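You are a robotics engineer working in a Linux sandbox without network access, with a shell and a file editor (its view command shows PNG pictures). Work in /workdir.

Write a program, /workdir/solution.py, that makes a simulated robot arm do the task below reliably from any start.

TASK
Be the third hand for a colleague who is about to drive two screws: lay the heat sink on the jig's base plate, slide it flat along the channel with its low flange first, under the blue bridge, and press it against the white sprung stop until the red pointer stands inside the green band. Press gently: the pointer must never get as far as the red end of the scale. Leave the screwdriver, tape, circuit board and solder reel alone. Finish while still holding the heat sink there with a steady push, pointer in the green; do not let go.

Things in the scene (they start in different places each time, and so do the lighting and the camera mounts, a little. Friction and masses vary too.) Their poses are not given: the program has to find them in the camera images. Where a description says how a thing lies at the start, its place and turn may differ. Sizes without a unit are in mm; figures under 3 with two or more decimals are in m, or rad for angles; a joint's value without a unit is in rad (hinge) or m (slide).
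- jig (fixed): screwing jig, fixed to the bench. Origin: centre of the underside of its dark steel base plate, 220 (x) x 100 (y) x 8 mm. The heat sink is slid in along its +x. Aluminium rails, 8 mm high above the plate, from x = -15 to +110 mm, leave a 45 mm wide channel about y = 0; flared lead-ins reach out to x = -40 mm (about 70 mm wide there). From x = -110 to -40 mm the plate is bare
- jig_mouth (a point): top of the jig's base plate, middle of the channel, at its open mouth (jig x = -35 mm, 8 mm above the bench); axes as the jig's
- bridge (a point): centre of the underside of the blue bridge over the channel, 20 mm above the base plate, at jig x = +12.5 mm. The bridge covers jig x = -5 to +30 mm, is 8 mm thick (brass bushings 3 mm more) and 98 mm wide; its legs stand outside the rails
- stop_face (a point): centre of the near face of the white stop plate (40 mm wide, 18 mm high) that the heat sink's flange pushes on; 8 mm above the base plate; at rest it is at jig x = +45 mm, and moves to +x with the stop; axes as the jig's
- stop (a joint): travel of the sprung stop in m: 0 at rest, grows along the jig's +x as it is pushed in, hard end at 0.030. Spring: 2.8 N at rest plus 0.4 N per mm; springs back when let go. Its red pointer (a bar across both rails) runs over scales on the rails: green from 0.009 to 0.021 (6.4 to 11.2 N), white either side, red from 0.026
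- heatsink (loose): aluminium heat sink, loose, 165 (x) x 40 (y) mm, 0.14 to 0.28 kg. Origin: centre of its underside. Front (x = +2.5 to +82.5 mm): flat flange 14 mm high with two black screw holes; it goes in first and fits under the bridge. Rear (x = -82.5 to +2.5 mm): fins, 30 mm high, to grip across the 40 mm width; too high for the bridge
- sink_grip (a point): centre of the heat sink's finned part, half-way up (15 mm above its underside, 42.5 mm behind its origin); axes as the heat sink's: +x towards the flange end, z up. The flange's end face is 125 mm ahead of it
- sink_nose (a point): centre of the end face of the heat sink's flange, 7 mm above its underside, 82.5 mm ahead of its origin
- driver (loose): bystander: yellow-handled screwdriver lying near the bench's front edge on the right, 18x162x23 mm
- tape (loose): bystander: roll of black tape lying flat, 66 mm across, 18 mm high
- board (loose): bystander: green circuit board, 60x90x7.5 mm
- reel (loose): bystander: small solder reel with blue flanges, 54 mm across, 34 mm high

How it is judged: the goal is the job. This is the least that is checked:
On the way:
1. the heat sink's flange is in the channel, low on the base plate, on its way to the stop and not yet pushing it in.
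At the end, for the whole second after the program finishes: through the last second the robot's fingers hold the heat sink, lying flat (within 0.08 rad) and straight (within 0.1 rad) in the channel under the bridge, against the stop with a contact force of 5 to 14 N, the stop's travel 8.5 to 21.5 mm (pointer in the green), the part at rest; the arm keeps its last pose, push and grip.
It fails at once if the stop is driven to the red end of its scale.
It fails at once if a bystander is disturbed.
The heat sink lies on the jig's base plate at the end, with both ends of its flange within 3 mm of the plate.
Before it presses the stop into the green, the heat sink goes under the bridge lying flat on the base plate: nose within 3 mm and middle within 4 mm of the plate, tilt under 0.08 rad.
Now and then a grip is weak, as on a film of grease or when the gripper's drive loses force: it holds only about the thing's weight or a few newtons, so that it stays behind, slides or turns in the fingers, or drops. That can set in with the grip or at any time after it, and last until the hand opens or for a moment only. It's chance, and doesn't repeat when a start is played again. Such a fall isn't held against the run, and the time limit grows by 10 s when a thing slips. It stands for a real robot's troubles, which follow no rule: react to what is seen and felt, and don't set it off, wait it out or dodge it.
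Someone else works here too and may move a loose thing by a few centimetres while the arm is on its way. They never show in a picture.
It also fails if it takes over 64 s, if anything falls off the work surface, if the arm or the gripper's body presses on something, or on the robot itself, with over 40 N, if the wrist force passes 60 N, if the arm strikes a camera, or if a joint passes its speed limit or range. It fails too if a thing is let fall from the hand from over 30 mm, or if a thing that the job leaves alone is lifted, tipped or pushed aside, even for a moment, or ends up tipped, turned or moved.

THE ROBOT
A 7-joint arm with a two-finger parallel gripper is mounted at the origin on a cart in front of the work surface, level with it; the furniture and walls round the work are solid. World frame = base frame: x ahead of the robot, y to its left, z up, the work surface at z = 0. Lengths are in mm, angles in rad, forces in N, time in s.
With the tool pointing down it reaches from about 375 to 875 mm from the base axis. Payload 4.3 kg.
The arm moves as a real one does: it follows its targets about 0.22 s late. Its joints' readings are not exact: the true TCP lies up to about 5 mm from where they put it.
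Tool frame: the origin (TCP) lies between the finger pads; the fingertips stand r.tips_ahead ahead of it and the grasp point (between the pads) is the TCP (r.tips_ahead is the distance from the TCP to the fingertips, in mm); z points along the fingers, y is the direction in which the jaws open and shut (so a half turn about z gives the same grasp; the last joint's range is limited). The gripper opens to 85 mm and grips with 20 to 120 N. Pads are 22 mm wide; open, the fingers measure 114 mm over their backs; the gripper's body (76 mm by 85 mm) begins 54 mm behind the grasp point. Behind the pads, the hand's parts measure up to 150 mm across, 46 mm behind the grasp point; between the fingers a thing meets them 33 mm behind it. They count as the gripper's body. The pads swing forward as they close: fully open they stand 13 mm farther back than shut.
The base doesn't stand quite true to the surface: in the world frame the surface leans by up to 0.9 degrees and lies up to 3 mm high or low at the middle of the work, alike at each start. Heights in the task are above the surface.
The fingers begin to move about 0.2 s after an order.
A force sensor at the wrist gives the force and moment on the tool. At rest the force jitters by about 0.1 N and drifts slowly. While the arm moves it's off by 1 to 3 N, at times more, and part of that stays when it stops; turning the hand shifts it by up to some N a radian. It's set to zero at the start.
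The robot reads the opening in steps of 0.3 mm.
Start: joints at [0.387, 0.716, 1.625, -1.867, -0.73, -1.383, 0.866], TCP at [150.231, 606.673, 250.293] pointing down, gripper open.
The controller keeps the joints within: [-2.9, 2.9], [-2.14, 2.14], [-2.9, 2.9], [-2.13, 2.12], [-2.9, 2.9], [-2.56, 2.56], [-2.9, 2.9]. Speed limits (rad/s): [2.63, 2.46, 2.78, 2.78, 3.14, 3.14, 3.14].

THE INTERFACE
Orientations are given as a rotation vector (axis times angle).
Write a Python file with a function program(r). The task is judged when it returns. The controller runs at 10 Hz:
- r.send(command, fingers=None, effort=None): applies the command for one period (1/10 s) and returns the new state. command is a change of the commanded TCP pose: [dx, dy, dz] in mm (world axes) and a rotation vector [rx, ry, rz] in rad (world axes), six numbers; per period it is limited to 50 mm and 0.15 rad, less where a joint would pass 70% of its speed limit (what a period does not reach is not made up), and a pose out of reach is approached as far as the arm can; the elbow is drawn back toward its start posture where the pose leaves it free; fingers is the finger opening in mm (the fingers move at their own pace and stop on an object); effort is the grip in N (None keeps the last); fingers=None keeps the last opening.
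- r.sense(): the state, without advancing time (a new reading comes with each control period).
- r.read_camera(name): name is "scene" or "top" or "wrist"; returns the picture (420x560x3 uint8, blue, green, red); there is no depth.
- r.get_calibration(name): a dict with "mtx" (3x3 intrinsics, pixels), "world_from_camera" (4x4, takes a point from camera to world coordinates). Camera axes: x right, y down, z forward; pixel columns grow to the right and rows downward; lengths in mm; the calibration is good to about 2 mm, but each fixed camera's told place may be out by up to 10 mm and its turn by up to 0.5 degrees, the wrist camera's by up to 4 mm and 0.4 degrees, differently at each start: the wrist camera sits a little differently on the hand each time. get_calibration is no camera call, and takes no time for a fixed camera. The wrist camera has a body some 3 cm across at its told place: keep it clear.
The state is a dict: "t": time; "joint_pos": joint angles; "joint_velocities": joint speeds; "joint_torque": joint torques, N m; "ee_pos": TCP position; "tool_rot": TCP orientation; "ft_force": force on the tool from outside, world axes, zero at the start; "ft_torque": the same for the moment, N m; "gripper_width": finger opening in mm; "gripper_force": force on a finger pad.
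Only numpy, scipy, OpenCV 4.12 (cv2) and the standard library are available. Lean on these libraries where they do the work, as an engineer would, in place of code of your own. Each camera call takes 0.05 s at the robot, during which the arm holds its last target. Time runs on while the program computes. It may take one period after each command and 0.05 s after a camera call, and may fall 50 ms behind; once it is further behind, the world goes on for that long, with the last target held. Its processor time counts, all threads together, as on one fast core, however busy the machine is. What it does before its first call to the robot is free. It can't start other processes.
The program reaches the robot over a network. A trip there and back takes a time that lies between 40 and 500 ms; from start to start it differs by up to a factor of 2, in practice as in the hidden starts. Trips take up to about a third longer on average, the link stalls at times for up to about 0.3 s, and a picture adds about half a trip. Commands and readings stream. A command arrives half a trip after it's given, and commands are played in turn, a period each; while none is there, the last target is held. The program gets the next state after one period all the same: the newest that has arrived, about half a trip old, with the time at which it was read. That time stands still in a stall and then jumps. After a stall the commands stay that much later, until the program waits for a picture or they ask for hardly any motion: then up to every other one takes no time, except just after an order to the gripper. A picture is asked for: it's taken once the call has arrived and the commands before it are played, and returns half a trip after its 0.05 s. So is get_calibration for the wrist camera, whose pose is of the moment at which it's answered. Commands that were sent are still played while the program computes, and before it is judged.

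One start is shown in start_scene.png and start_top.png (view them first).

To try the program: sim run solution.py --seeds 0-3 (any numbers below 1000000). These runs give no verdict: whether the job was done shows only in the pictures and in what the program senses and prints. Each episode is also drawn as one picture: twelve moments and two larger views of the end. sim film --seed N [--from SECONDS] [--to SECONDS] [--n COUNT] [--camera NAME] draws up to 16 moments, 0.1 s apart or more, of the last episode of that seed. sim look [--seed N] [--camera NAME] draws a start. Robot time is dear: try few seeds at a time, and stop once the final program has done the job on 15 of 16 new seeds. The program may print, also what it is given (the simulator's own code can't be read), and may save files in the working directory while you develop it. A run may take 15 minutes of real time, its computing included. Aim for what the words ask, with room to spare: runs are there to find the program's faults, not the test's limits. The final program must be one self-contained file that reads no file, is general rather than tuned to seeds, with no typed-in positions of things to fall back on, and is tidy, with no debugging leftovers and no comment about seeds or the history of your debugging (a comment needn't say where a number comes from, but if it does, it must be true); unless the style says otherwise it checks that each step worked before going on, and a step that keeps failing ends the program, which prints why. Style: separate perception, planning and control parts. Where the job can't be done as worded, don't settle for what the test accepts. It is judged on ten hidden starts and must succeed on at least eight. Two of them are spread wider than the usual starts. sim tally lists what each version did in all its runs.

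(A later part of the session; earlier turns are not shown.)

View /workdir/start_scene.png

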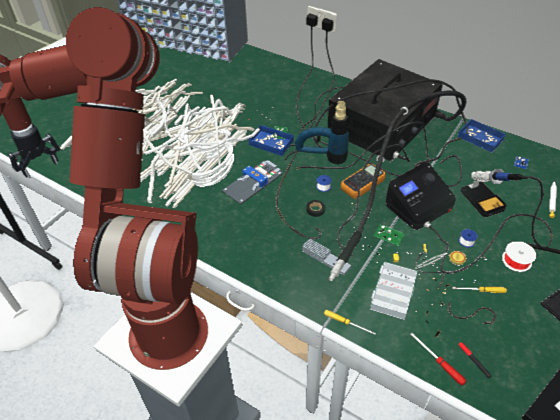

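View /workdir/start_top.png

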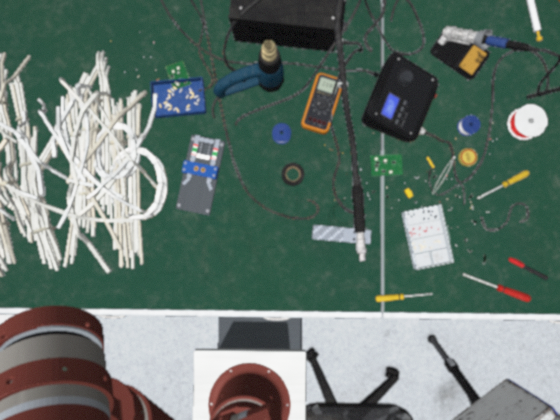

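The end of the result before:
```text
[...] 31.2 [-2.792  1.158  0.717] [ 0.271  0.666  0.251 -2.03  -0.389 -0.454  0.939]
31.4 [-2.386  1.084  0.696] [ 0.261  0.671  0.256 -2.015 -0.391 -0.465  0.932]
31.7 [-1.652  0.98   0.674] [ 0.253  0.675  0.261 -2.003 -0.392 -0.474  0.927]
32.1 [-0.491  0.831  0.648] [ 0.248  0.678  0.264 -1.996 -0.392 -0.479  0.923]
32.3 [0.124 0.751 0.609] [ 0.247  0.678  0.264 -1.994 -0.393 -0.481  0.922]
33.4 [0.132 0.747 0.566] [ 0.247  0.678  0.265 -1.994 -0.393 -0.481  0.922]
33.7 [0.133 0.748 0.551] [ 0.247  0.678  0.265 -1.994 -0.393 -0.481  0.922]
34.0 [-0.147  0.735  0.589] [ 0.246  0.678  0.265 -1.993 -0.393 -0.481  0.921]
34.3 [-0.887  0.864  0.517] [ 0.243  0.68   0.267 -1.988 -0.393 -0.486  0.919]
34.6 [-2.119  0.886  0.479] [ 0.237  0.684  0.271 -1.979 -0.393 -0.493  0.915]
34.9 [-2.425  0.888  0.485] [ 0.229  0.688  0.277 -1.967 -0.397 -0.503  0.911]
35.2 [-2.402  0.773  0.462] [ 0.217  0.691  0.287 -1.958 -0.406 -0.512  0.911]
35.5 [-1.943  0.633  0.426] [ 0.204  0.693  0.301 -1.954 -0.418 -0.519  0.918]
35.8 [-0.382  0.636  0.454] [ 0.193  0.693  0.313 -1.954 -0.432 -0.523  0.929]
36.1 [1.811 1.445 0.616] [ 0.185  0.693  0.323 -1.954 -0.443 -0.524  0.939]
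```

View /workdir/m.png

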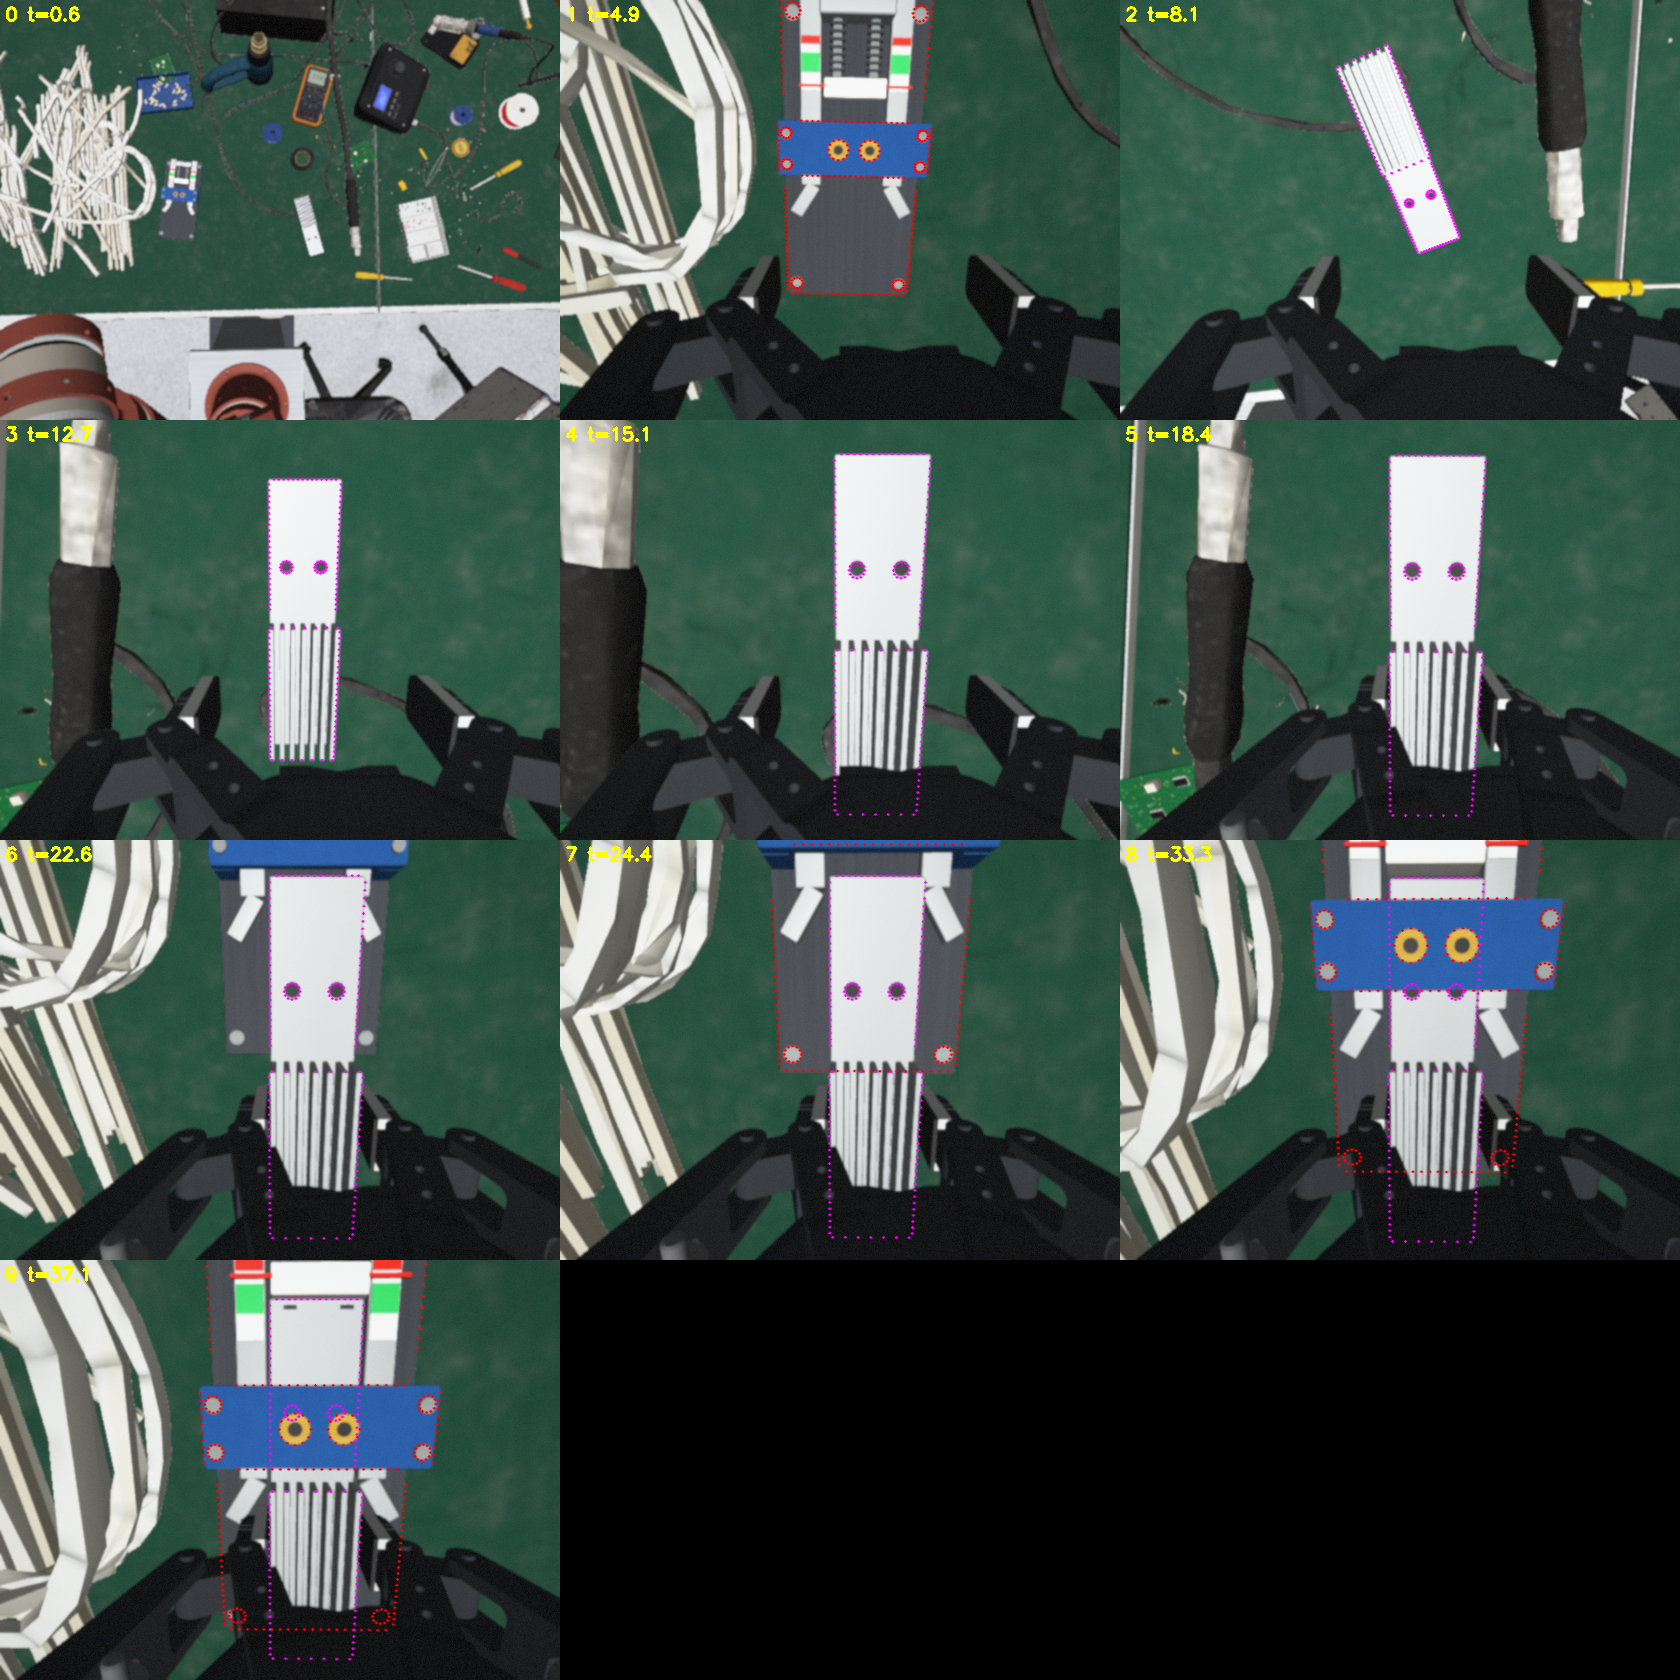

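```bash
cd /workdir; python3 - <<'E'
import pickle,numpy as np
np.set_printoptions(precision=3,suppress=True,linewidth=200)
log,pics,cal,calls=pickle.load(open('/workdir/d/r_8199b.pkl','rb'))
c=np.cumsum([x[0][:3] for x in log],0)+[150.231,606.673,250.293]
for i in range(len(log)-32,len(log)): s=log[i][2];print(round(s['t'],2),log[i][0][:3],s['ee_pos']-c[-1],s['joint_pos'],s['joint_velocities'])
s=pics[-1][2];print(s['t'],s['ee_pos']-c[-1],s['joint_pos'],s['joint_velocities'],s['ft_force'])
l,p=pickle.load(open('/workdir/d/p1.pkl','rb'))
c=np.cumsum([x[0][:3] for x in l],0)+[150.231,606.673,250.293]
ev=[(s['t'],np.abs(cm).max(),s['ee_pos']-c[max(i-4,0)],s) for i,(cm,s) in enumerate(l[:130]) if i%2==0 and i>28]
T=np.array([x[1]['t'] for x in l])
ev+=[(x[3]['t'],-1,x[3]['ee_pos']-c[np.searchsorted(T,x[3]['t'])-1],x[3]) for x in p[3:7]]
for t,m,e,s in sorted(ev,key=lambda x:x[0]): print(round(t,2),round(m,2),e,s['joint_pos'],s['joint_velocities'])
E
```

```text
32.42 [0. 0. 0.] [-21.709   3.357   0.107] [ 0.247  0.678  0.265 -1.994 -0.393 -0.481  0.922] [-0.    -0.    -0.     0.001  0.001 -0.001 -0.001]
32.52 [0. 0. 0.] [-21.711   3.36    0.109] [ 0.247  0.678  0.265 -1.994 -0.393 -0.481  0.922] [-0.     0.    -0.001 -0.     0.001 -0.001  0.   ]
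33.38 [ 0.    -0.     0.012] [-21.713   3.359   0.112] [ 0.247  0.678  0.265 -1.994 -0.393 -0.481  0.922] [ 0.     0.     0.001 -0.001 -0.001  0.    -0.001]
33.5 [ 0.149 -0.018  0.012] [-21.713   3.359   0.114] [ 0.247  0.678  0.265 -1.994 -0.393 -0.481  0.922] [ 0.     0.     0.001 -0.     0.    -0.     0.   ]
33.6 [ 0.443 -0.053  0.012] [-21.71    3.361   0.115] [ 0.247  0.678  0.265 -1.994 -0.393 -0.481  0.922] [ 0.001  0.    -0.    -0.     0.     0.001 -0.001]
33.68 [ 0.725 -0.087  0.012] [-21.712   3.36    0.113] [ 0.247  0.678  0.265 -1.994 -0.393 -0.481  0.922] [-0.001  0.    -0.     0.001 -0.001  0.     0.001]
33.76 [ 0.987 -0.118  0.012] [-21.713   3.359   0.115] [ 0.247  0.678  0.265 -1.994 -0.393 -0.481  0.922] [ 0.    -0.     0.001 -0.001 -0.     0.001  0.   ]
33.89 [ 1.222 -0.146  0.012] [-21.707   3.361   0.116] [ 0.247  0.678  0.265 -1.994 -0.393 -0.481  0.922] [0.001 0.    0.001 0.    0.    0.    0.   ]
34.0 [ 1.424 -0.17   0.012] [-21.399   3.276   0.188] [ 0.246  0.678  0.265 -1.993 -0.393 -0.481  0.921] [-0.008  0.004  0.003  0.013 -0.    -0.013 -0.002]
34.04 [ 1.586 -0.19   0.006] [-21.195   3.227   0.2  ] [ 0.246  0.678  0.265 -1.993 -0.393 -0.482  0.921] [-0.01   0.006  0.007  0.016 -0.001 -0.016 -0.007]
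34.19 [ 1.706 -0.204  0.005] [-20.135   3.172   0.143] [ 0.244  0.68   0.266 -1.99  -0.393 -0.484  0.92 ] [-0.014  0.008  0.009  0.022 -0.001 -0.016 -0.009]
34.29 [ 1.779 -0.213  0.01 ] [-19.207   3.055   0.153] [ 0.243  0.68   0.267 -1.988 -0.393 -0.486  0.919] [-0.015  0.008  0.008  0.024 -0.001 -0.017 -0.01 ]
34.38 [ 1.804 -0.216  0.009] [-18.17    2.913   0.178] [ 0.241  0.681  0.268 -1.985 -0.393 -0.487  0.918] [-0.017  0.01   0.01   0.026 -0.009 -0.019 -0.012]
34.49 [ 1.779 -0.213  0.007] [-16.971   2.663   0.141] [ 0.239  0.682  0.269 -1.982 -0.393 -0.49   0.916] [-0.02   0.012  0.014  0.032 -0.    -0.03  -0.017]
34.59 [ 1.706 -0.204  0.015] [-15.722   2.513   0.137] [ 0.237  0.684  0.271 -1.979 -0.393 -0.493  0.915] [-0.023  0.014  0.015  0.037 -0.    -0.029 -0.014]
34.69 [ 1.586 -0.19   0.018] [-14.111   2.336   0.157] [ 0.235  0.685  0.272 -1.975 -0.394 -0.496  0.913] [-0.027  0.015  0.017  0.039 -0.012 -0.03  -0.014]
34.77 [ 1.424 -0.17   0.018] [-12.633   2.125   0.162] [ 0.232  0.686  0.274 -1.972 -0.395 -0.499  0.912] [-0.03   0.015  0.022  0.039 -0.015 -0.033 -0.01 ]
34.89 [ 1.222 -0.146  0.02 ] [-10.666   1.873   0.169] [ 0.229  0.688  0.277 -1.967 -0.397 -0.503  0.911] [-0.035  0.014  0.028  0.036 -0.02  -0.032 -0.003]
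34.96 [ 0.987 -0.118  0.023] [-9.542  1.745  0.18 ] [ 0.226  0.689  0.279 -1.965 -0.398 -0.505  0.911] [-0.037  0.014  0.032  0.034 -0.024 -0.032 -0.   ]
35.08 [ 0.725 -0.087  0.024] [-7.529  1.467  0.19 ] [ 0.221  0.69   0.283 -1.961 -0.402 -0.509  0.911] [-0.042  0.011  0.037  0.029 -0.032 -0.031  0.   ]
35.19 [ 0.443 -0.053  0.027] [-5.927  1.195  0.196] [ 0.217  0.691  0.287 -1.958 -0.406 -0.512  0.911] [-0.043  0.009  0.04   0.023 -0.037 -0.03   0.001]
35.29 [ 0.149 -0.018  0.029] [-4.613  0.954  0.206] [ 0.212  0.692  0.292 -1.956 -0.409 -0.515  0.912] [-0.043  0.007  0.043  0.018 -0.041 -0.026  0.024]
35.37 [ 0.   -0.    0.03] [-3.721  0.85   0.215] [ 0.209  0.693  0.295 -1.955 -0.413 -0.517  0.914] [-0.043  0.004  0.045  0.012 -0.044 -0.023  0.028]
35.49 [ 0.    -0.     0.031] [-2.535  0.704  0.227] [ 0.204  0.693  0.301 -1.954 -0.418 -0.519  0.918] [-0.04   0.004  0.044  0.005 -0.045 -0.019  0.031]
35.6 [ 0.    -0.     0.032] [-1.779  0.619  0.245] [ 0.199  0.693  0.305 -1.954 -0.423 -0.521  0.921] [-0.038  0.     0.043 -0.    -0.046 -0.014  0.036]
35.69 [ 0.    -0.     0.029] [-1.13   0.605  0.29 ] [ 0.196  0.693  0.309 -1.954 -0.427 -0.522  0.925] [-0.034  0.001  0.039  0.    -0.043 -0.009  0.038]
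35.79 [ 0.    -0.     0.016] [-0.382  0.636  0.342] [ 0.193  0.693  0.313 -1.954 -0.432 -0.523  0.929] [-0.031  0.001  0.037 -0.    -0.043 -0.006  0.038]
35.89 [ 0.    -0.     0.004] [0.412 0.802 0.421] [ 0.19   0.693  0.316 -1.954 -0.436 -0.523  0.932] [-0.029  0.     0.035 -0.001 -0.04  -0.002  0.033]
35.99 [0. 0. 0.] [1.162 1.131 0.508] [ 0.187  0.693  0.32  -1.954 -0.44  -0.523  0.936] [-0.025 -0.     0.034 -0.    -0.037 -0.004  0.033]
36.09 [0. 0. 0.] [1.811 1.445 0.595] [ 0.185  0.693  0.323 -1.954 -0.443 -0.524  0.939] [-0.023  0.     0.03  -0.    -0.035 -0.004  0.031]
36.49 [0. 0. 0.] [3.13  2.111 0.566] [ 0.177  0.693  0.333 -1.956 -0.455 -0.525  0.949] [-0.015 -0.     0.02  -0.008 -0.026 -0.     0.018]
36.6 [0. 0. 0.] [3.154 2.139 0.483] [ 0.176  0.693  0.335 -1.956 -0.457 -0.525  0.951] [-0.007 -0.001  0.009 -0.002 -0.011  0.     0.009]
37.0583 [3.2   2.171 0.361] [ 0.172  0.693  0.339 -1.958 -0.462 -0.526  0.955] [-0.007  0.001  0.008 -0.005 -0.011  0.028 -0.004] [-12.84   -2.415  22.372]
4.46 10.86 [-14.593  17.084   3.805] [ 0.039  0.396  0.65  -2.08  -0.34  -0.77   0.422] [-0.259  0.162 -0.177  0.155 -0.068  0.022 -0.047]
4.67 7.72 [-10.747  14.094   2.875] [-0.011  0.429  0.618 -2.048 -0.353 -0.769  0.415] [-0.219  0.15  -0.127  0.15  -0.054  0.    -0.028]
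4.87 4.36 [-8.2   12.13   2.338] [-0.05   0.456  0.596 -2.018 -0.362 -0.769  0.41 ] [-0.173  0.127 -0.096  0.147 -0.042  0.    -0.016]
5.08 0.88 [-4.631  9.042  1.718] [-0.081  0.48   0.58  -1.99  -0.37  -0.77   0.408] [-0.121  0.097 -0.063  0.116 -0.029 -0.043 -0.007]
5.27 0.0 [-3.698  5.896  1.176] [-0.1    0.495  0.571 -1.972 -0.374 -0.777  0.407] [-0.08   0.062 -0.026  0.072 -0.024 -0.019  0.   ]
5.48 0.0 [-1.272  1.533  0.411] [-0.114  0.503  0.569 -1.963 -0.379 -0.78   0.407] [-0.043  0.015 -0.     0.013 -0.022 -0.011 -0.001]
5.67 0.0 [-0.098 -1.631  0.299] [-0.12   0.504  0.571 -1.963 -0.383 -0.782  0.412] [-0.028  0.001  0.041 -0.001 -0.018 -0.005  0.022]
5.87 0.0 [0.969 0.446 0.789] [-0.125  0.504  0.581 -1.963 -0.386 -0.782  0.416] [-0.023  0.     0.038  0.    -0.016 -0.003  0.019]
6.58 -1 [ 0.115 -0.022 -0.078] [-0.134  0.504  0.592 -1.967 -0.393 -0.784  0.424] [ 0.001  0.    -0.001 -0.001 -0.002  0.     0.002]
6.76 9.06 [ 0.132 -0.039 -0.075] [-0.134  0.505  0.592 -1.967 -0.393 -0.784  0.424] [ 0.     0.001 -0.    -0.    -0.001 -0.001 -0.   ]
6.98 14.53 [ 0.341 -0.288 -0.262] [-0.134  0.505  0.592 -1.967 -0.395 -0.784  0.426] [-0.     0.019 -0.001 -0.    -0.035  0.     0.029]
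7.17 9.06 [-0.538 -1.047  3.541] [-0.134  0.523  0.592 -1.967 -0.413 -0.772  0.439] [ 0.023  0.189 -0.028  0.    -0.167  0.184  0.112]
7.38 0.0 [-5.419 -2.838  3.265] [-0.119  0.578  0.571 -1.967 -0.457 -0.734  0.468] [ 0.094  0.293 -0.121  0.009 -0.219  0.174  0.147]
7.54 0.0 [-7.05  -2.098  6.713] [-0.106  0.618  0.558 -1.96  -0.488 -0.709  0.489] [ 0.052  0.196 -0.046  0.069 -0.175  0.124  0.117]
7.78 0.0 [-1.141 -0.055  1.241] [-0.103  0.639  0.555 -1.953 -0.515 -0.695  0.509] [-0.001  0.003  0.001  0.001 -0.058  0.016  0.052]
7.98 0.0 [1.384 0.826 1.894] [-0.106  0.639  0.561 -1.953 -0.524 -0.693  0.517] [-0.04   0.     0.061 -0.001 -0.038  0.001  0.035]
8.8 -1 [0.795 0.606 0.05 ] [-0.124  0.642  0.582 -1.962 -0.54  -0.693  0.532] [ 0.     0.     0.    -0.003 -0.002  0.001  0.002]
8.9 2.69 [0.349 0.23  0.002] [-0.124  0.642  0.582 -1.962 -0.54  -0.695  0.532] [ 0.     0.    -0.    -0.002 -0.001 -0.014  0.001]
9.09 12.8 [ 0.139  0.202 -0.002] [-0.124  0.642  0.582 -1.962 -0.54  -0.695  0.532] [ 0.    -0.     0.005 -0.    -0.    -0.002 -0.001]
9.31 20.37 [-0.316  0.715 -0.863] [-0.13   0.642  0.585 -1.963 -0.54  -0.697  0.53 ] [-0.085 -0.001  0.031 -0.017  0.    -0.02  -0.099]
9.52 23.91 [-0.877  3.794 -3.332] [-0.167  0.634  0.596 -1.967 -0.539 -0.706  0.495] [-0.273 -0.092  0.062 -0.017  0.034 -0.063 -0.249]
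9.72 22.71 [-0.513  7.276 -2.67 ] [-0.237  0.611  0.61  -1.968 -0.522 -0.724  0.43 ] [-0.405 -0.114  0.082  0.001  0.083 -0.116 -0.395]
9.87 17.01 [-4.906 21.074 -8.103] [-0.302  0.595  0.623 -1.968 -0.509 -0.744  0.365] [-0.464 -0.1    0.099  0.     0.098 -0.155 -0.454]
10.1 7.95 [-6.24  13.712 -6.913] [-0.413  0.575  0.649 -1.952 -0.49  -0.785  0.26 ] [-0.467 -0.066  0.126  0.118  0.06  -0.188 -0.421]
10.31 0.0 [-5.429  9.423 -5.44 ] [-0.503  0.566  0.678 -1.929 -0.482 -0.823  0.185] [-0.384 -0.026  0.149  0.097  0.004 -0.169 -0.278]
10.51 0.0 [-5.436  5.7   -4.234] [-0.566  0.563  0.709 -1.914 -0.482 -0.851  0.148] [-0.236 -0.002  0.158  0.051  0.    -0.097 -0.086]
10.7 0.0 [-1.527  1.83  -0.997] [-0.597  0.563  0.739 -1.909 -0.494 -0.863  0.144] [-0.105 -0.     0.143 -0.    -0.09  -0.04   0.001]
10.91 0.0 [2.828 1.071 1.951] [-0.616  0.563  0.766 -1.909 -0.509 -0.869  0.156] [-0.09  -0.001  0.12  -0.002 -0.067 -0.023  0.069]
11.69 -1 [-0.036 -0.176 -0.013] [-0.658  0.569  0.822 -1.93  -0.539 -0.88   0.19 ] [-0.    -0.     0.    -0.001 -0.004 -0.002  0.005]
11.79 0.03 [-0.039 -0.26  -0.008] [-0.658  0.569  0.822 -1.93  -0.54  -0.88   0.19 ] [ 0.     0.001  0.002 -0.001 -0.001 -0.002  0.002]
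11.97 0.13 [0.099 0.306 0.049] [-0.658  0.569  0.823 -1.93  -0.54  -0.88   0.19 ] [-0.001 -0.     0.005 -0.     0.    -0.    -0.   ]
12.18 0.22 [ 0.061 -0.119  0.179] [-0.662  0.569  0.827 -1.931 -0.542 -0.881  0.2  ] [-0.029  0.005  0.041 -0.01  -0.021 -0.009  0.105]
12.39 0.31 [-0.123  0.078 -0.087] [-0.666  0.57   0.833 -1.932 -0.545 -0.882  0.239] [-0.001  0.004  0.001  0.001 -0.001 -0.003  0.27 ]
12.59 0.38 [-0.617 -0.124 -0.211] [-0.666  0.57   0.832 -1.932 -0.545 -0.882  0.307] [ 0.     0.    -0.012  0.001  0.     0.001  0.434]
12.78 0.44 [-3.404 -2.325 -1.358] [-0.66   0.57   0.821 -1.932 -0.543 -0.882  0.408] [ 0.061 -0.    -0.091  0.001  0.043 -0.002  0.608]
12.98 0.49 [-5.573 -2.55  -2.122] [-0.645  0.57   0.801 -1.926 -0.532 -0.882  0.547] [ 0.085  0.    -0.112  0.051  0.058  0.     0.766]
13.18 0.51 [-6.363 -2.883 -2.161] [-0.626  0.57   0.776 -1.916 -0.519 -0.882  0.715] [ 0.098 -0.001 -0.132  0.049  0.071  0.014  0.899]
13.39 0.52 [-6.359 -2.801 -2.232] [-0.605  0.57   0.748 -1.905 -0.504 -0.878  0.915] [ 0.102 -0.    -0.135  0.055  0.074  0.014  1.005]
13.58 0.5 [-6.371 -2.831 -2.027] [-0.586  0.57   0.723 -1.895 -0.49  -0.875  1.115] [ 0.096 -0.    -0.127  0.053  0.069  0.013  1.07 ]
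13.76 0.47 [-6.404 -2.925 -1.666] [-0.57   0.57   0.702 -1.886 -0.479 -0.873  1.306] [ 0.085 -0.001 -0.11   0.047  0.059  0.01   1.098]
13.99 0.41 [-6.243 -2.81  -1.69 ] [-0.553  0.571  0.68  -1.876 -0.467 -0.872  1.563] [ 0.062  0.007 -0.077  0.036  0.043  0.006  1.09 ]
14.18 0.35 [-6.274 -2.776 -1.733] [-0.544  0.573  0.668 -1.87  -0.46  -0.871  1.769] [ 0.037  0.006 -0.043  0.025  0.023  0.002  1.042]
14.38 0.27 [-6.109 -2.697 -1.719] [-0.539  0.574  0.663 -1.866 -0.458 -0.871  1.971] [ 0.008  0.006 -0.006  0.011  0.001 -0.001  0.954]
14.57 0.17 [-6.395 -2.791 -1.961] [-0.539  0.575  0.663 -1.865 -0.458 -0.871  2.137] [ 0.001  0.005 -0.    -0.001  0.     0.     0.842]
14.78 0.08 [-5.298 -0.29  -1.902] [-0.542  0.576  0.672 -1.865 -0.46  -0.871  2.303] [-0.042  0.004  0.085  0.001 -0.048 -0.001  0.677]
14.97 0.0 [-1.399  0.219 -0.57 ] [-0.553  0.577  0.69  -1.865 -0.471 -0.871  2.413] [-0.081  0.004  0.113  0.001 -0.064 -0.001  0.512]
15.18 0.0 [ 0.219 -0.104  0.143] [-0.574  0.578  0.719 -1.871 -0.488 -0.876  2.502] [-0.109  0.006  0.154 -0.051 -0.087 -0.025  0.3  ]
15.35 0.0 [-0.097  0.105 -0.076] [-0.594  0.579  0.747 -1.88  -0.503 -0.88   2.541] [-0.127  0.009  0.181 -0.054 -0.1   -0.031  0.17 ]
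15.53 0.0 [-0.012  0.088 -0.05 ] [-0.617  0.581  0.779 -1.889 -0.521 -0.886  2.565] [-0.117  0.011  0.161 -0.049 -0.09  -0.029  0.111]
16.38 -1 [-0.091 -0.343 -0.072] [-0.675  0.588  0.862 -1.913 -0.566 -0.903  2.617] [ 0.     0.001  0.003 -0.    -0.005 -0.003  0.006]
16.46 0.0 [-0.035 -0.214 -0.037] [-0.675  0.588  0.862 -1.913 -0.567 -0.903  2.617] [ 0.    -0.001  0.008 -0.002 -0.002 -0.001  0.003]
16.66 0.5 [0.063 0.387 0.016] [-0.675  0.588  0.863 -1.914 -0.567 -0.903  2.617] [-0.003 -0.001  0.004 -0.001  0.    -0.001  0.002]
16.88 1.16 [ 0.072 -0.154  0.164] [-0.681  0.589  0.871 -1.916 -0.572 -0.905  2.621] [-0.051  0.01   0.076 -0.022 -0.039 -0.013  0.02 ]
17.07 1.77 [0.161 0.141 0.277] [-0.695  0.592  0.891 -1.922 -0.582 -0.908  2.62 ] [-0.087  0.021  0.122 -0.043 -0.075 -0.019 -0.116]
```

```bash
cd /workdir; cat > an2.py <<'E'
import pickle,numpy as np,sys
from scipy.spatial.transform import Rotation as R
np.set_printoptions(precision=1,suppress=True,linewidth=200)
off=np.array([[0,0,182.325],[0,55.25,182.325],[0,55.25,246.055],[0,-45,246.055],[0,-45,195.63],[0,-34.6,195.63],[0,-34.6,176.93],[0,0,176.93]]);sg=(1,1,1,-1,1,-1,1)
def jac(q):
    r=R.identity();p=off[0].copy();A=[];P=[]
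    for k in range(7):
        A.append(r.apply(np.eye(3)[2-k%2])*sg[k]);P.append(p+(r.apply([0,0,off[k][2]])*0));r=r*R.from_euler('zy'[k%2],sg[k]*q[k]);p=p+r.apply(off[k+1])
    return np.array([np.r_[np.cross(a,p-o),a] for a,o in zip(A,P)]).T
def go(cm,S,PS,t0,t1,lag=4):
    c=np.cumsum([x[:3] for x in cm],0)+[150.231,606.673,250.293];r=R.from_rotvec(S[0]['tool_rot']);O=[]
    for x in cm: r=R.from_rotvec(x[3:])*r;O.append(r)
    T=np.array([s['t'] for s in S])
    ev=[(s['t'],' ',max(i-lag,0),s) for i,s in enumerate(S) if i%3==0 and t0<s['t']<t1]+[(s['t'],'P',np.searchsorted(T,s['t'])-1,s) for s in PS]
    for t,m,i,s in sorted(ev,key=lambda x:x[0]):
        e=np.r_[s['ee_pos']-c[i],(R.from_rotvec(s['tool_rot'])*O[i].inv()).as_rotvec()]
        print(m,round(t,1),e[:3],e[3:]*1e3,'dq',np.linalg.pinv(jac(s['joint_pos']))@e*1e3,'v',s['joint_velocities']*100,'tau',s['joint_torque'][:6])
l,p=pickle.load(open('d/p1.pkl','rb'));go([x[0] for x in l],[x[1] for x in l],[x[3] for x in p[3:]],11.7,16)
l,p,_,_=pickle.load(open('d/r_8199b.pkl','rb'));go([x[0] for x in l],[x[2] for x in l],[x[2] for x in p[1:]],28,40)
E
python3 an2.py
```

```text
P 6.6 [ 0.1 -0.  -0.1] [-0.  -0.7 -0.2] dq [ 0.3 -0.1 -0.5 -0.4 -0.5  1.1  0.6] v [ 0.1  0.  -0.1 -0.1 -0.2  0.   0.2] tau [-22.9 -64.5  16.3   1.7  -7.5  -5.5]
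P 8.8 [0.8 0.6 0. ] [ 1.7 -2.8 -0.1] dq [ 0.4 -0.3 -0.6 -0.5 -0.8  3.7  0.9] v [ 0.   0.   0.  -0.3 -0.2  0.1  0.2] tau [-23.  -70.1  17.2  -2.2  -7.4  -6.5]
P 11.7 [-0.  -0.2 -0. ] [-0.2 -0.7 -0.3] dq [-0.1 -0.4 -0.4 -0.8 -0.3  1.2  0.3] v [-0.  -0.   0.  -0.1 -0.4 -0.2  0.5] tau [-22.3 -63.6  20.6   1.4  -7.6  -5.4]
  12.0 [0.1 0.3 0. ] [-0.1 -0.9  0.5] dq [ 0.4 -0.5 -0.1 -0.8 -0.3  1.2  0.4] v [-0.1 -0.   0.5 -0.   0.  -0.  -0. ] tau [-26.9 -62.8  19.7   1.1  -7.7  -5.5]
  12.3 [ 0.  -0.   0.1] [-0.3 -0.9  6.5] dq [-1.2 -0.6  1.4 -1.4 -1.2  1.  -5.2] v [-2.4  0.7  3.6 -0.8 -1.4 -0.6 17. ] tau [-19.5 -60.9  17.5   2.1  -7.3  -5.5]
  12.6 [-0.6 -0.1 -0.2] [ 0.2 -0.3 29.5] dq [ -5.9  -0.2   7.3  -4.4  -4.    0.5 -25. ] v [ 0.   0.  -1.2  0.1  0.   0.1 43.4] tau [ 28.5 -63.6 -13.9  18.8  -1.4  -4.7]
  12.8 [-4.8 -2.5 -1.9] [-3.6  6.5 94.1] dq [-17.9   0.7  20.3 -15.3 -15.5  -3.7 -78.9] v [ 7.  -0.  -9.9  1.9  5.9 -0.  65.6] tau [ 30.4 -69.2  -8.6  49.4   5.8  -0.8]
  13.2 [-6.4 -2.9 -2.2] [-5.  11.8 84.2] dq [-15.2   1.   17.2 -14.1 -14.2  -8.2 -70.4] v [  9.8  -0.1 -13.2   4.9   7.1   1.4  89.9] tau [ 27.3 -75.3  -9.   43.5   5.7   6.2]
  13.5 [-6.5 -2.8 -2.2] [ -4.7  12.  116.7] dq [-20.9   0.8  25.4 -17.1 -19.2  -9.  -97.6] v [ 10.   -0.1 -13.3   5.3   7.2   1.6 103.3] tau [ 25.2 -71.5  -7.9  43.3   5.6   5.4]
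  13.8 [-6.4 -2.9 -1.7] [ -5.1  11.7 133. ] dq [ -23.8   -0.5   29.4  -18.4  -21.8   -9.5 -111.4] v [  8.5  -0.1 -11.    4.7   5.9   1.  109.8] tau [ 22.8 -58.8  -6.8  42.9   5.3   5.4]
  14.0 [-6.5 -2.9 -1.7] [ -4.9  12.2 147.6] dq [ -26.4   -0.7   33.2  -19.6  -24.1  -10.2 -123.8] v [  5.5   0.6  -6.8   3.5   3.8   0.5 108. ] tau [ 20.8 -64.6  -5.8  42.3   5.    5.4]
  14.4 [-6.1 -2.7 -1.7] [-5.1 11.9 89.9] dq [-15.9  -0.3  18.8 -13.8 -15.5  -8.7 -75.2] v [ 0.8  0.6 -0.6  1.1  0.1 -0.1 95.4] tau [ 18.9 -64.6  -4.7  41.6   4.7   4.7]
  14.7 [-6.4 -1.8 -2.2] [-3.3 12.1 61.3] dq [-10.9   0.1  12.4 -12.2  -9.7  -6.8 -51.4] v [-1.1  0.4  4.8  0.   0.1 -0.  75.1] tau [-33.9 -65.   28.4  35.   -8.4   0.8]
  15.0 [-1.4  0.2 -0.6] [-0.8  2.8 50.7] dq [ -8.3   0.3  12.3  -5.8  -7.6  -3.  -41.7] v [-8.1  0.4 11.3  0.1 -6.4 -0.1 51.2] tau [-30.3 -64.3  22.6   2.4  -8.4  -5.9]
  15.3 [-0.  0. -0.] [-0.5  0.7 14.8] dq [ -2.2   0.5   3.7  -0.6  -2.5  -1.7 -12.1] v [-12.2   0.8  17.4  -5.5  -9.6  -2.9  21.7] tau [-30.5 -63.2  24.4   0.2  -8.6  -5.7]
  15.5 [-0.   0.1 -0.1] [-0.2  0.7  1.9] dq [ 0.   0.5  0.5  0.5 -0.3 -1.2 -1.4] v [-11.7   1.1  16.1  -4.9  -9.   -2.9  11.1] tau [-22.9 -63.3  19.2   0.9  -8.1  -5.6]
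P 16.4 [-0.1 -0.3 -0.1] [-0.7  0.8 -0.6] dq [ 0.3  0.4 -0.5  0.6 -0.4 -1.2  0.5] v [ 0.   0.1  0.3 -0.  -0.5 -0.3  0.6] tau [-22.3 -65.   22.7   0.9  -7.6  -5.4]
P 21.1 [-0.1  0.  -0. ] [-0.2 -0.6  0.3] dq [-0.1 -0.4 -0.2 -1.1 -0.9  1.1  0.7] v [-0.   0.1  0.   0.1 -0.  -0.1  0. ] tau [  23.2 -123.4    2.4    1.7   -6.5    5.5]
P 23.7 [ 0.  0. -0.] [-0.  -0.8 -0. ] dq [-0.1 -0.3 -0.2 -0.8 -1.   1.1  0.9] v [-0.1  0.   0.  -0.  -0.1 -0.   0.1] tau [ 23.2 -73.7   1.7  -2.2  -7.7   5.4]
P 26.1 [ 0.1 -0.   0. ] [-0.2 -0.9 -0.4] dq [-0.  -0.4 -0.3 -0.7 -1.1  1.1  1.3] v [-0.   0.  -0.   0.   0.   0.   0.1] tau [ 23.2 -73.7   1.6  -3.8  -7.4   5.5]
P 28.0 [0.1 0.1 0. ] [ 0.1 -0.9  0.2] dq [-0.  -0.4 -0.1 -0.8 -0.9  1.2  0.8] v [-0.  -0.  -0.1 -0.  -0.1  0.1 -0. ] tau [ -23.8 -122.6   28.5   -3.9    4.9   -5.4]
P 29.4 [0.1 0.1 0. ] [ 0.  -0.9  0.2] dq [-0.  -0.4 -0.1 -0.8 -0.9  1.1  0.8] v [ 0.  -0.1  0.  -0.   0.   0.1  0. ] tau [ -25.1 -124.6   28.5   -4.4    5.    -5.4]
P 33.5 [-0.3 -0.1 -0.1] [-0.3 -0.2  0.2] dq [ 0.7 -0.2 -0.8 -1.1 -0.6  1.1  0.6] v [ 0.  0.  0. -0.  0.  0. -0.] tau [  23.8 -115.1  -12.3   -2.9    5.4    5.5]
P 35.6 [-0.1  0.  -0. ] [-0.1 -0.6  0.2] dq [ 0.7 -0.1 -0.5 -0.7 -0.2  1.2  0.3] v [ 0.  -0.  -0.6 -0.  -0.   0.   0. ] tau [ 23.8 -59.9 -18.9  -1.8   5.6   5.5]
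P 38.9 [ 0.4  0.3 -0. ] [ 0.2 -1.2  0.5] dq [ 0.2 -0.3  0.5  0.   0.5  1.2 -0.4] v [-0.   0.  -0.4  0.   0.  -0.1  0.1] tau [ 23.8 -60.6 -31.2 -24.7   5.6  -5.4]
P 4.9 [-1.8  2.7  0.3] [ 1.  -0.5  7.8] dq [ 3.1 -2.1  2.3 -3.7 -0.1  2.1 -1.5] v [-0.3  0.3  0.   0.  -0.1 -0.   0.2] tau [-22.3 -63.   -8.1  40.3  -7.5  -5.6]
P 8.1 [-2.1  2.2  0.1] [-0.4  0.9  7.8] dq [ 1.9 -4.2  1.2 -7.1  0.4  2.3 -3.8] v [-0.2  0.   0.   0.1  0.  -0.  -0. ] tau [-22.9 -49.1 -12.3  40.9   5.3  -5.5]
P 12.7 [-2.1  2.2  0.2] [ 0.8 -0.7  7.7] dq [ 1.3 -4.1  1.2 -8.3  0.2  4.7 -5. ] v [-0.6 -0.2  0.8 -0.4 -0.6  0.1  0.6] tau [ -22.2 -124.3    5.6   -1.6   -7.1    5.4]
P 15.1 [-2.2  1.9  0.3] [ 0.6 -0.7  7.2] dq [ 1.2 -3.8  0.8 -8.5 -0.2  5.2 -4.7] v [-0.   0.3 -0.   0.1 -0.   0.   0.1] tau [ 23.4 -77.6 -18.4  -3.2  -7.2   5.5]
P 18.4 [-1.9  2.4  0.2] [ 1.8 -1.3  6.8] dq [ 0.6 -4.3  1.9 -8.2  1.5  4.7 -5.2] v [-0.2 -0.3  0.3  0.   0.  -0.   0.7] tau [ -22.8 -124.8    7.    31.2   -4.5   -5.5]
P 22.6 [-3.   1.6 -0.2] [-1.3  2.1  7.6] dq [ 4.4 -1.5  1.5 -4.1 -0.7 -0.2 -0.6] v [-0.1 -0.1  0.  -0.   0.  -0.1 -0. ] tau [ 23.8 -59.8  11.3  26.1  -7.3  -5.4]
P 24.4 [-1.7  2.3  0.7] [-0.3 -0.1  7.4] dq [ 4.7 -2.3  1.2 -2.3 -1.2 -0.3 -0.3] v [ 0.3 -0.1 -0.1  0.   0.1  0.1  0.1] tau [ 22.9 -64.9 -16.8  26.9  -7.2   5.6]
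  28.2 [-2.1  2.5  0.6] [-0.2  0.4  7.6] dq [ 5.1 -2.2  1.5 -2.6 -0.9 -0.3 -0.2] v [-0.1  0.2  0.   0.2  0.1 -0.1  0. ] tau [-21.7 -55.1 -18.8  33.5  -7.7   6.3]
  28.6 [-2.1  2.5  0.5] [-0.2  0.5  7.7] dq [ 5.1 -2.   1.5 -2.6 -0.9 -0.2 -0.2] v [ 0.   0.1  0.1 -0.  -0.1  0.1  0.1] tau [-21.5 -54.8 -19.1  33.5  -7.8   6.4]
  28.9 [-2.1  2.5  0.5] [-0.2  0.5  7.7] dq [ 5.1 -2.   1.5 -2.6 -0.9 -0.2 -0.2] v [ 0.   0.1 -0.1  0.   0.  -0.1  0.1] tau [-21.5 -54.7 -19.1  33.5  -7.8   6.5]
  29.1 [-2.2  2.5  0.4] [-0.2  0.5  7.7] dq [ 5.4 -2.   1.3 -2.9 -1.   0.1  0. ] v [ 0.2  0.  -0.1  0.2  0.  -0.1 -0.1] tau [-23.9 -54.7 -18.3  34.4  -7.7   6.1]
  29.5 [-2.4  2.6  0.5] [ 0.8 -1.1  5.3] dq [ 7.3 -2.4 -0.9 -4.5 -0.6  3.7  2.4] v [-1.5  0.5 -0.   1.7  0.1 -0.   0. ] tau [-25.9 -55.9 -10.1  33.8  -8.3   2.2]
  29.8 [-1.8  2.2  0.6] [ 2.8 -5.2  2.9] dq [ 8.8 -3.1 -4.8 -6.9 -1.3 10.7  4.4] v [-2.8  1.   0.   3.2 -0.1 -1.6 -1.9] tau [-25.8 -57.5   7.6  34.5  -7.3  -5.8]
  30.1 [-2.5  1.3  0.7] [ 1.5 -5.   1.8] dq [ 9.8 -3.8 -6.6 -8.9 -1.4 11.3  5.6] v [-3.7  1.3  2.3  4.4 -0.5 -3.4 -2.3] tau [-25.7 -56.3   9.6  35.1  -7.3  -4.4]
  30.4 [-2.8  1.3  0.8] [ 1.4 -5.2  1.8] dq [10.2 -4.4 -6.8 -9.7 -1.4 11.7  5.9] v [-4.4  1.8  2.3  5.6 -0.5 -4.3 -2.8] tau [-25.6 -55.8  10.1  35.   -7.4  -4.2]
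  30.6 [-3.3  1.3  0.8] [ 1.3 -5.1  1.7] dq [ 10.6  -4.9  -7.1 -10.8  -1.3  12.4   6.3] v [-4.6  2.   2.5  6.  -0.4 -4.6 -3. ] tau [-25.2 -56.2  10.1  35.1  -7.4  -3.9]
  30.9 [-3.6  1.3  0.7] [ 1.3 -5.1  1.7] dq [ 10.9  -5.1  -7.4 -11.8  -1.3  13.2   6.6] v [-4.3  2.2  2.3  6.  -0.6 -4.3 -2.8] tau [-24.4 -59.4  10.1  35.4  -7.4  -4.2]
  31.2 [-2.8  1.1  0.7] [ 1.1 -5.   1.6] dq [  9.2  -4.5  -6.5 -10.1  -1.4  11.8   5.6] v [-3.6  1.8  2.1  5.5 -0.4 -4.  -2.6] tau [-23.9 -60.4  10.1  35.2  -7.5  -3.8]
  31.6 [-2.   1.   0.7] [ 1.1 -5.1  1.6] dq [ 7.7 -3.8 -5.7 -8.3 -1.6 10.5  4.7] v [-2.8  1.4  1.6  4.1 -0.4 -3.  -2. ] tau [-23.3 -62.1  10.   34.8  -7.5  -3.9]
  31.9 [-1.2  0.9  0.7] [ 1.1 -5.1  1.6] dq [ 6.4 -3.2 -5.  -6.6 -1.8  9.3  3.8] v [-1.8  0.9  1.   2.7 -0.2 -2.  -1.2] tau [-22.8 -63.4   9.9  34.5  -7.5  -3.9]
  32.1 [-0.2  0.8  0.6] [ 1.1 -5.1  1.5] dq [ 4.9 -2.3 -4.1 -4.4 -2.   7.7  2.8] v [-0.5  0.3  0.4  0.9 -0.  -0.6 -0.5] tau [-22.5 -64.6   9.9  34.3  -7.4  -3.9]
  32.4 [0.1 0.7 0.6] [ 1.1 -5.   1.6] dq [ 4.2 -2.  -3.7 -3.5 -2.1  7.1  2.3] v [-0.  -0.  -0.   0.1  0.1 -0.1 -0.1] tau [-23.6 -64.4  10.1  35.3  -7.5  -4.1]
P 33.3 [0.1 0.7 0.5] [ 1.1 -4.9  1.7] dq [ 4.2 -1.8 -3.7 -3.4 -2.1  7.   2.2] v [-0.   0.  -0.   0.1  0.1 -0.1  0. ] tau [-23.6 -65.7  10.2  35.4  -7.3  -4.2]
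  33.5 [0.1 0.7 0.6] [ 1.1 -4.9  1.7] dq [ 4.2 -1.8 -3.7 -3.4 -2.1  7.   2.2] v [ 0.   0.   0.1 -0.   0.  -0.   0. ] tau [-23.6 -65.6  10.1  35.4  -7.3  -4.2]
  33.8 [0.1 0.7 0.5] [ 1.1 -4.9  1.7] dq [ 4.2 -1.8 -3.7 -3.4 -2.2  7.   2.3] v [ 0.  -0.   0.1 -0.1 -0.   0.1  0. ] tau [-24.1 -65.6  10.3  35.7  -7.3  -4.2]
  34.0 [-0.7  0.8  0.6] [ 1.  -5.   1.8] dq [ 5.4 -2.6 -4.4 -5.4 -2.   8.4  3. ] v [-1.   0.6  0.7  1.6 -0.1 -1.6 -0.7] tau [-24.9 -63.4  11.1  37.1  -7.7  -4.4]
  34.4 [-1.3  0.9  0.5] [ 1.1 -4.8  1.6] dq [ 6.  -3.  -4.7 -6.7 -1.7  9.3  3.6] v [-1.7  1.   1.   2.6 -0.9 -1.9 -1.2] tau [-25.1 -64.2  10.8  37.4  -7.6  -4.5]
  34.7 [-2.3  0.9  0.5] [ 0.6 -3.8  1.9] dq [ 6.8 -3.7 -4.8 -8.3 -1.3  9.3  4. ] v [-2.7  1.5  1.7  3.9 -1.2 -3.  -1.4] tau [-27.2 -63.7  10.4  39.   -8.8  -3.3]
  35.0 [-3.   1.   0.5] [ 0.3 -3.6  2.2] dq [ 7.7 -4.3 -5.3 -9.9 -1.3 10.   4.6] v [-3.7  1.4  3.2  3.4 -2.4 -3.2 -0. ] tau [-28.  -64.3  10.4  38.8  -8.9  -2.7]
  35.3 [-2.3  0.7  0.5] [-0.2 -3.   4.9] dq [ 5.6 -3.6 -3.6 -8.1 -2.3  7.8  1.5] v [-4.3  0.7  4.3  1.8 -4.1 -2.6  2.4] tau [-26.9 -64.4  10.5  39.2  -9.3  -1.8]
  35.6 [-1.6  0.6  0.4] [-0.1 -2.8  4.9] dq [ 4.3 -2.9 -2.8 -6.3 -2.3  6.3  0.6] v [-3.8  0.   4.3 -0.  -4.6 -1.4  3.6] tau [-25.9 -65.1   9.8  38.3  -9.4  -1.6]
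  35.9 [0.4 0.8 0.5] [ 0.8 -4.3  3.5] dq [ 2.9 -1.5 -2.3 -2.4 -2.7  5.3  0.6] v [-2.9  0.   3.5 -0.1 -4.  -0.2  3.3] tau [-23.6 -77.4  11.6  22.7  -9.6  -1.8]
  36.5 [3.1 2.1 0.6] [ 2.8 -7.1  3.1] dq [ 2.4  0.5 -1.5  2.7 -3.5  5.4  0.8] v [-1.5 -0.   2.  -0.8 -2.6 -0.   1.8] tau [-23.  -98.4  10.2   1.4  -8.6  -2.3]
P 37.1 [3.2 2.2 0.4] [ 2.7 -6.8  3.4] dq [ 2.4  1.1 -1.4  3.2 -3.8  5.2  0.6] v [-0.7  0.1  0.8 -0.5 -1.1  2.8 -0.4] tau [ -23.1 -104.1   10.2   -1.    -8.3   -1.8]
```

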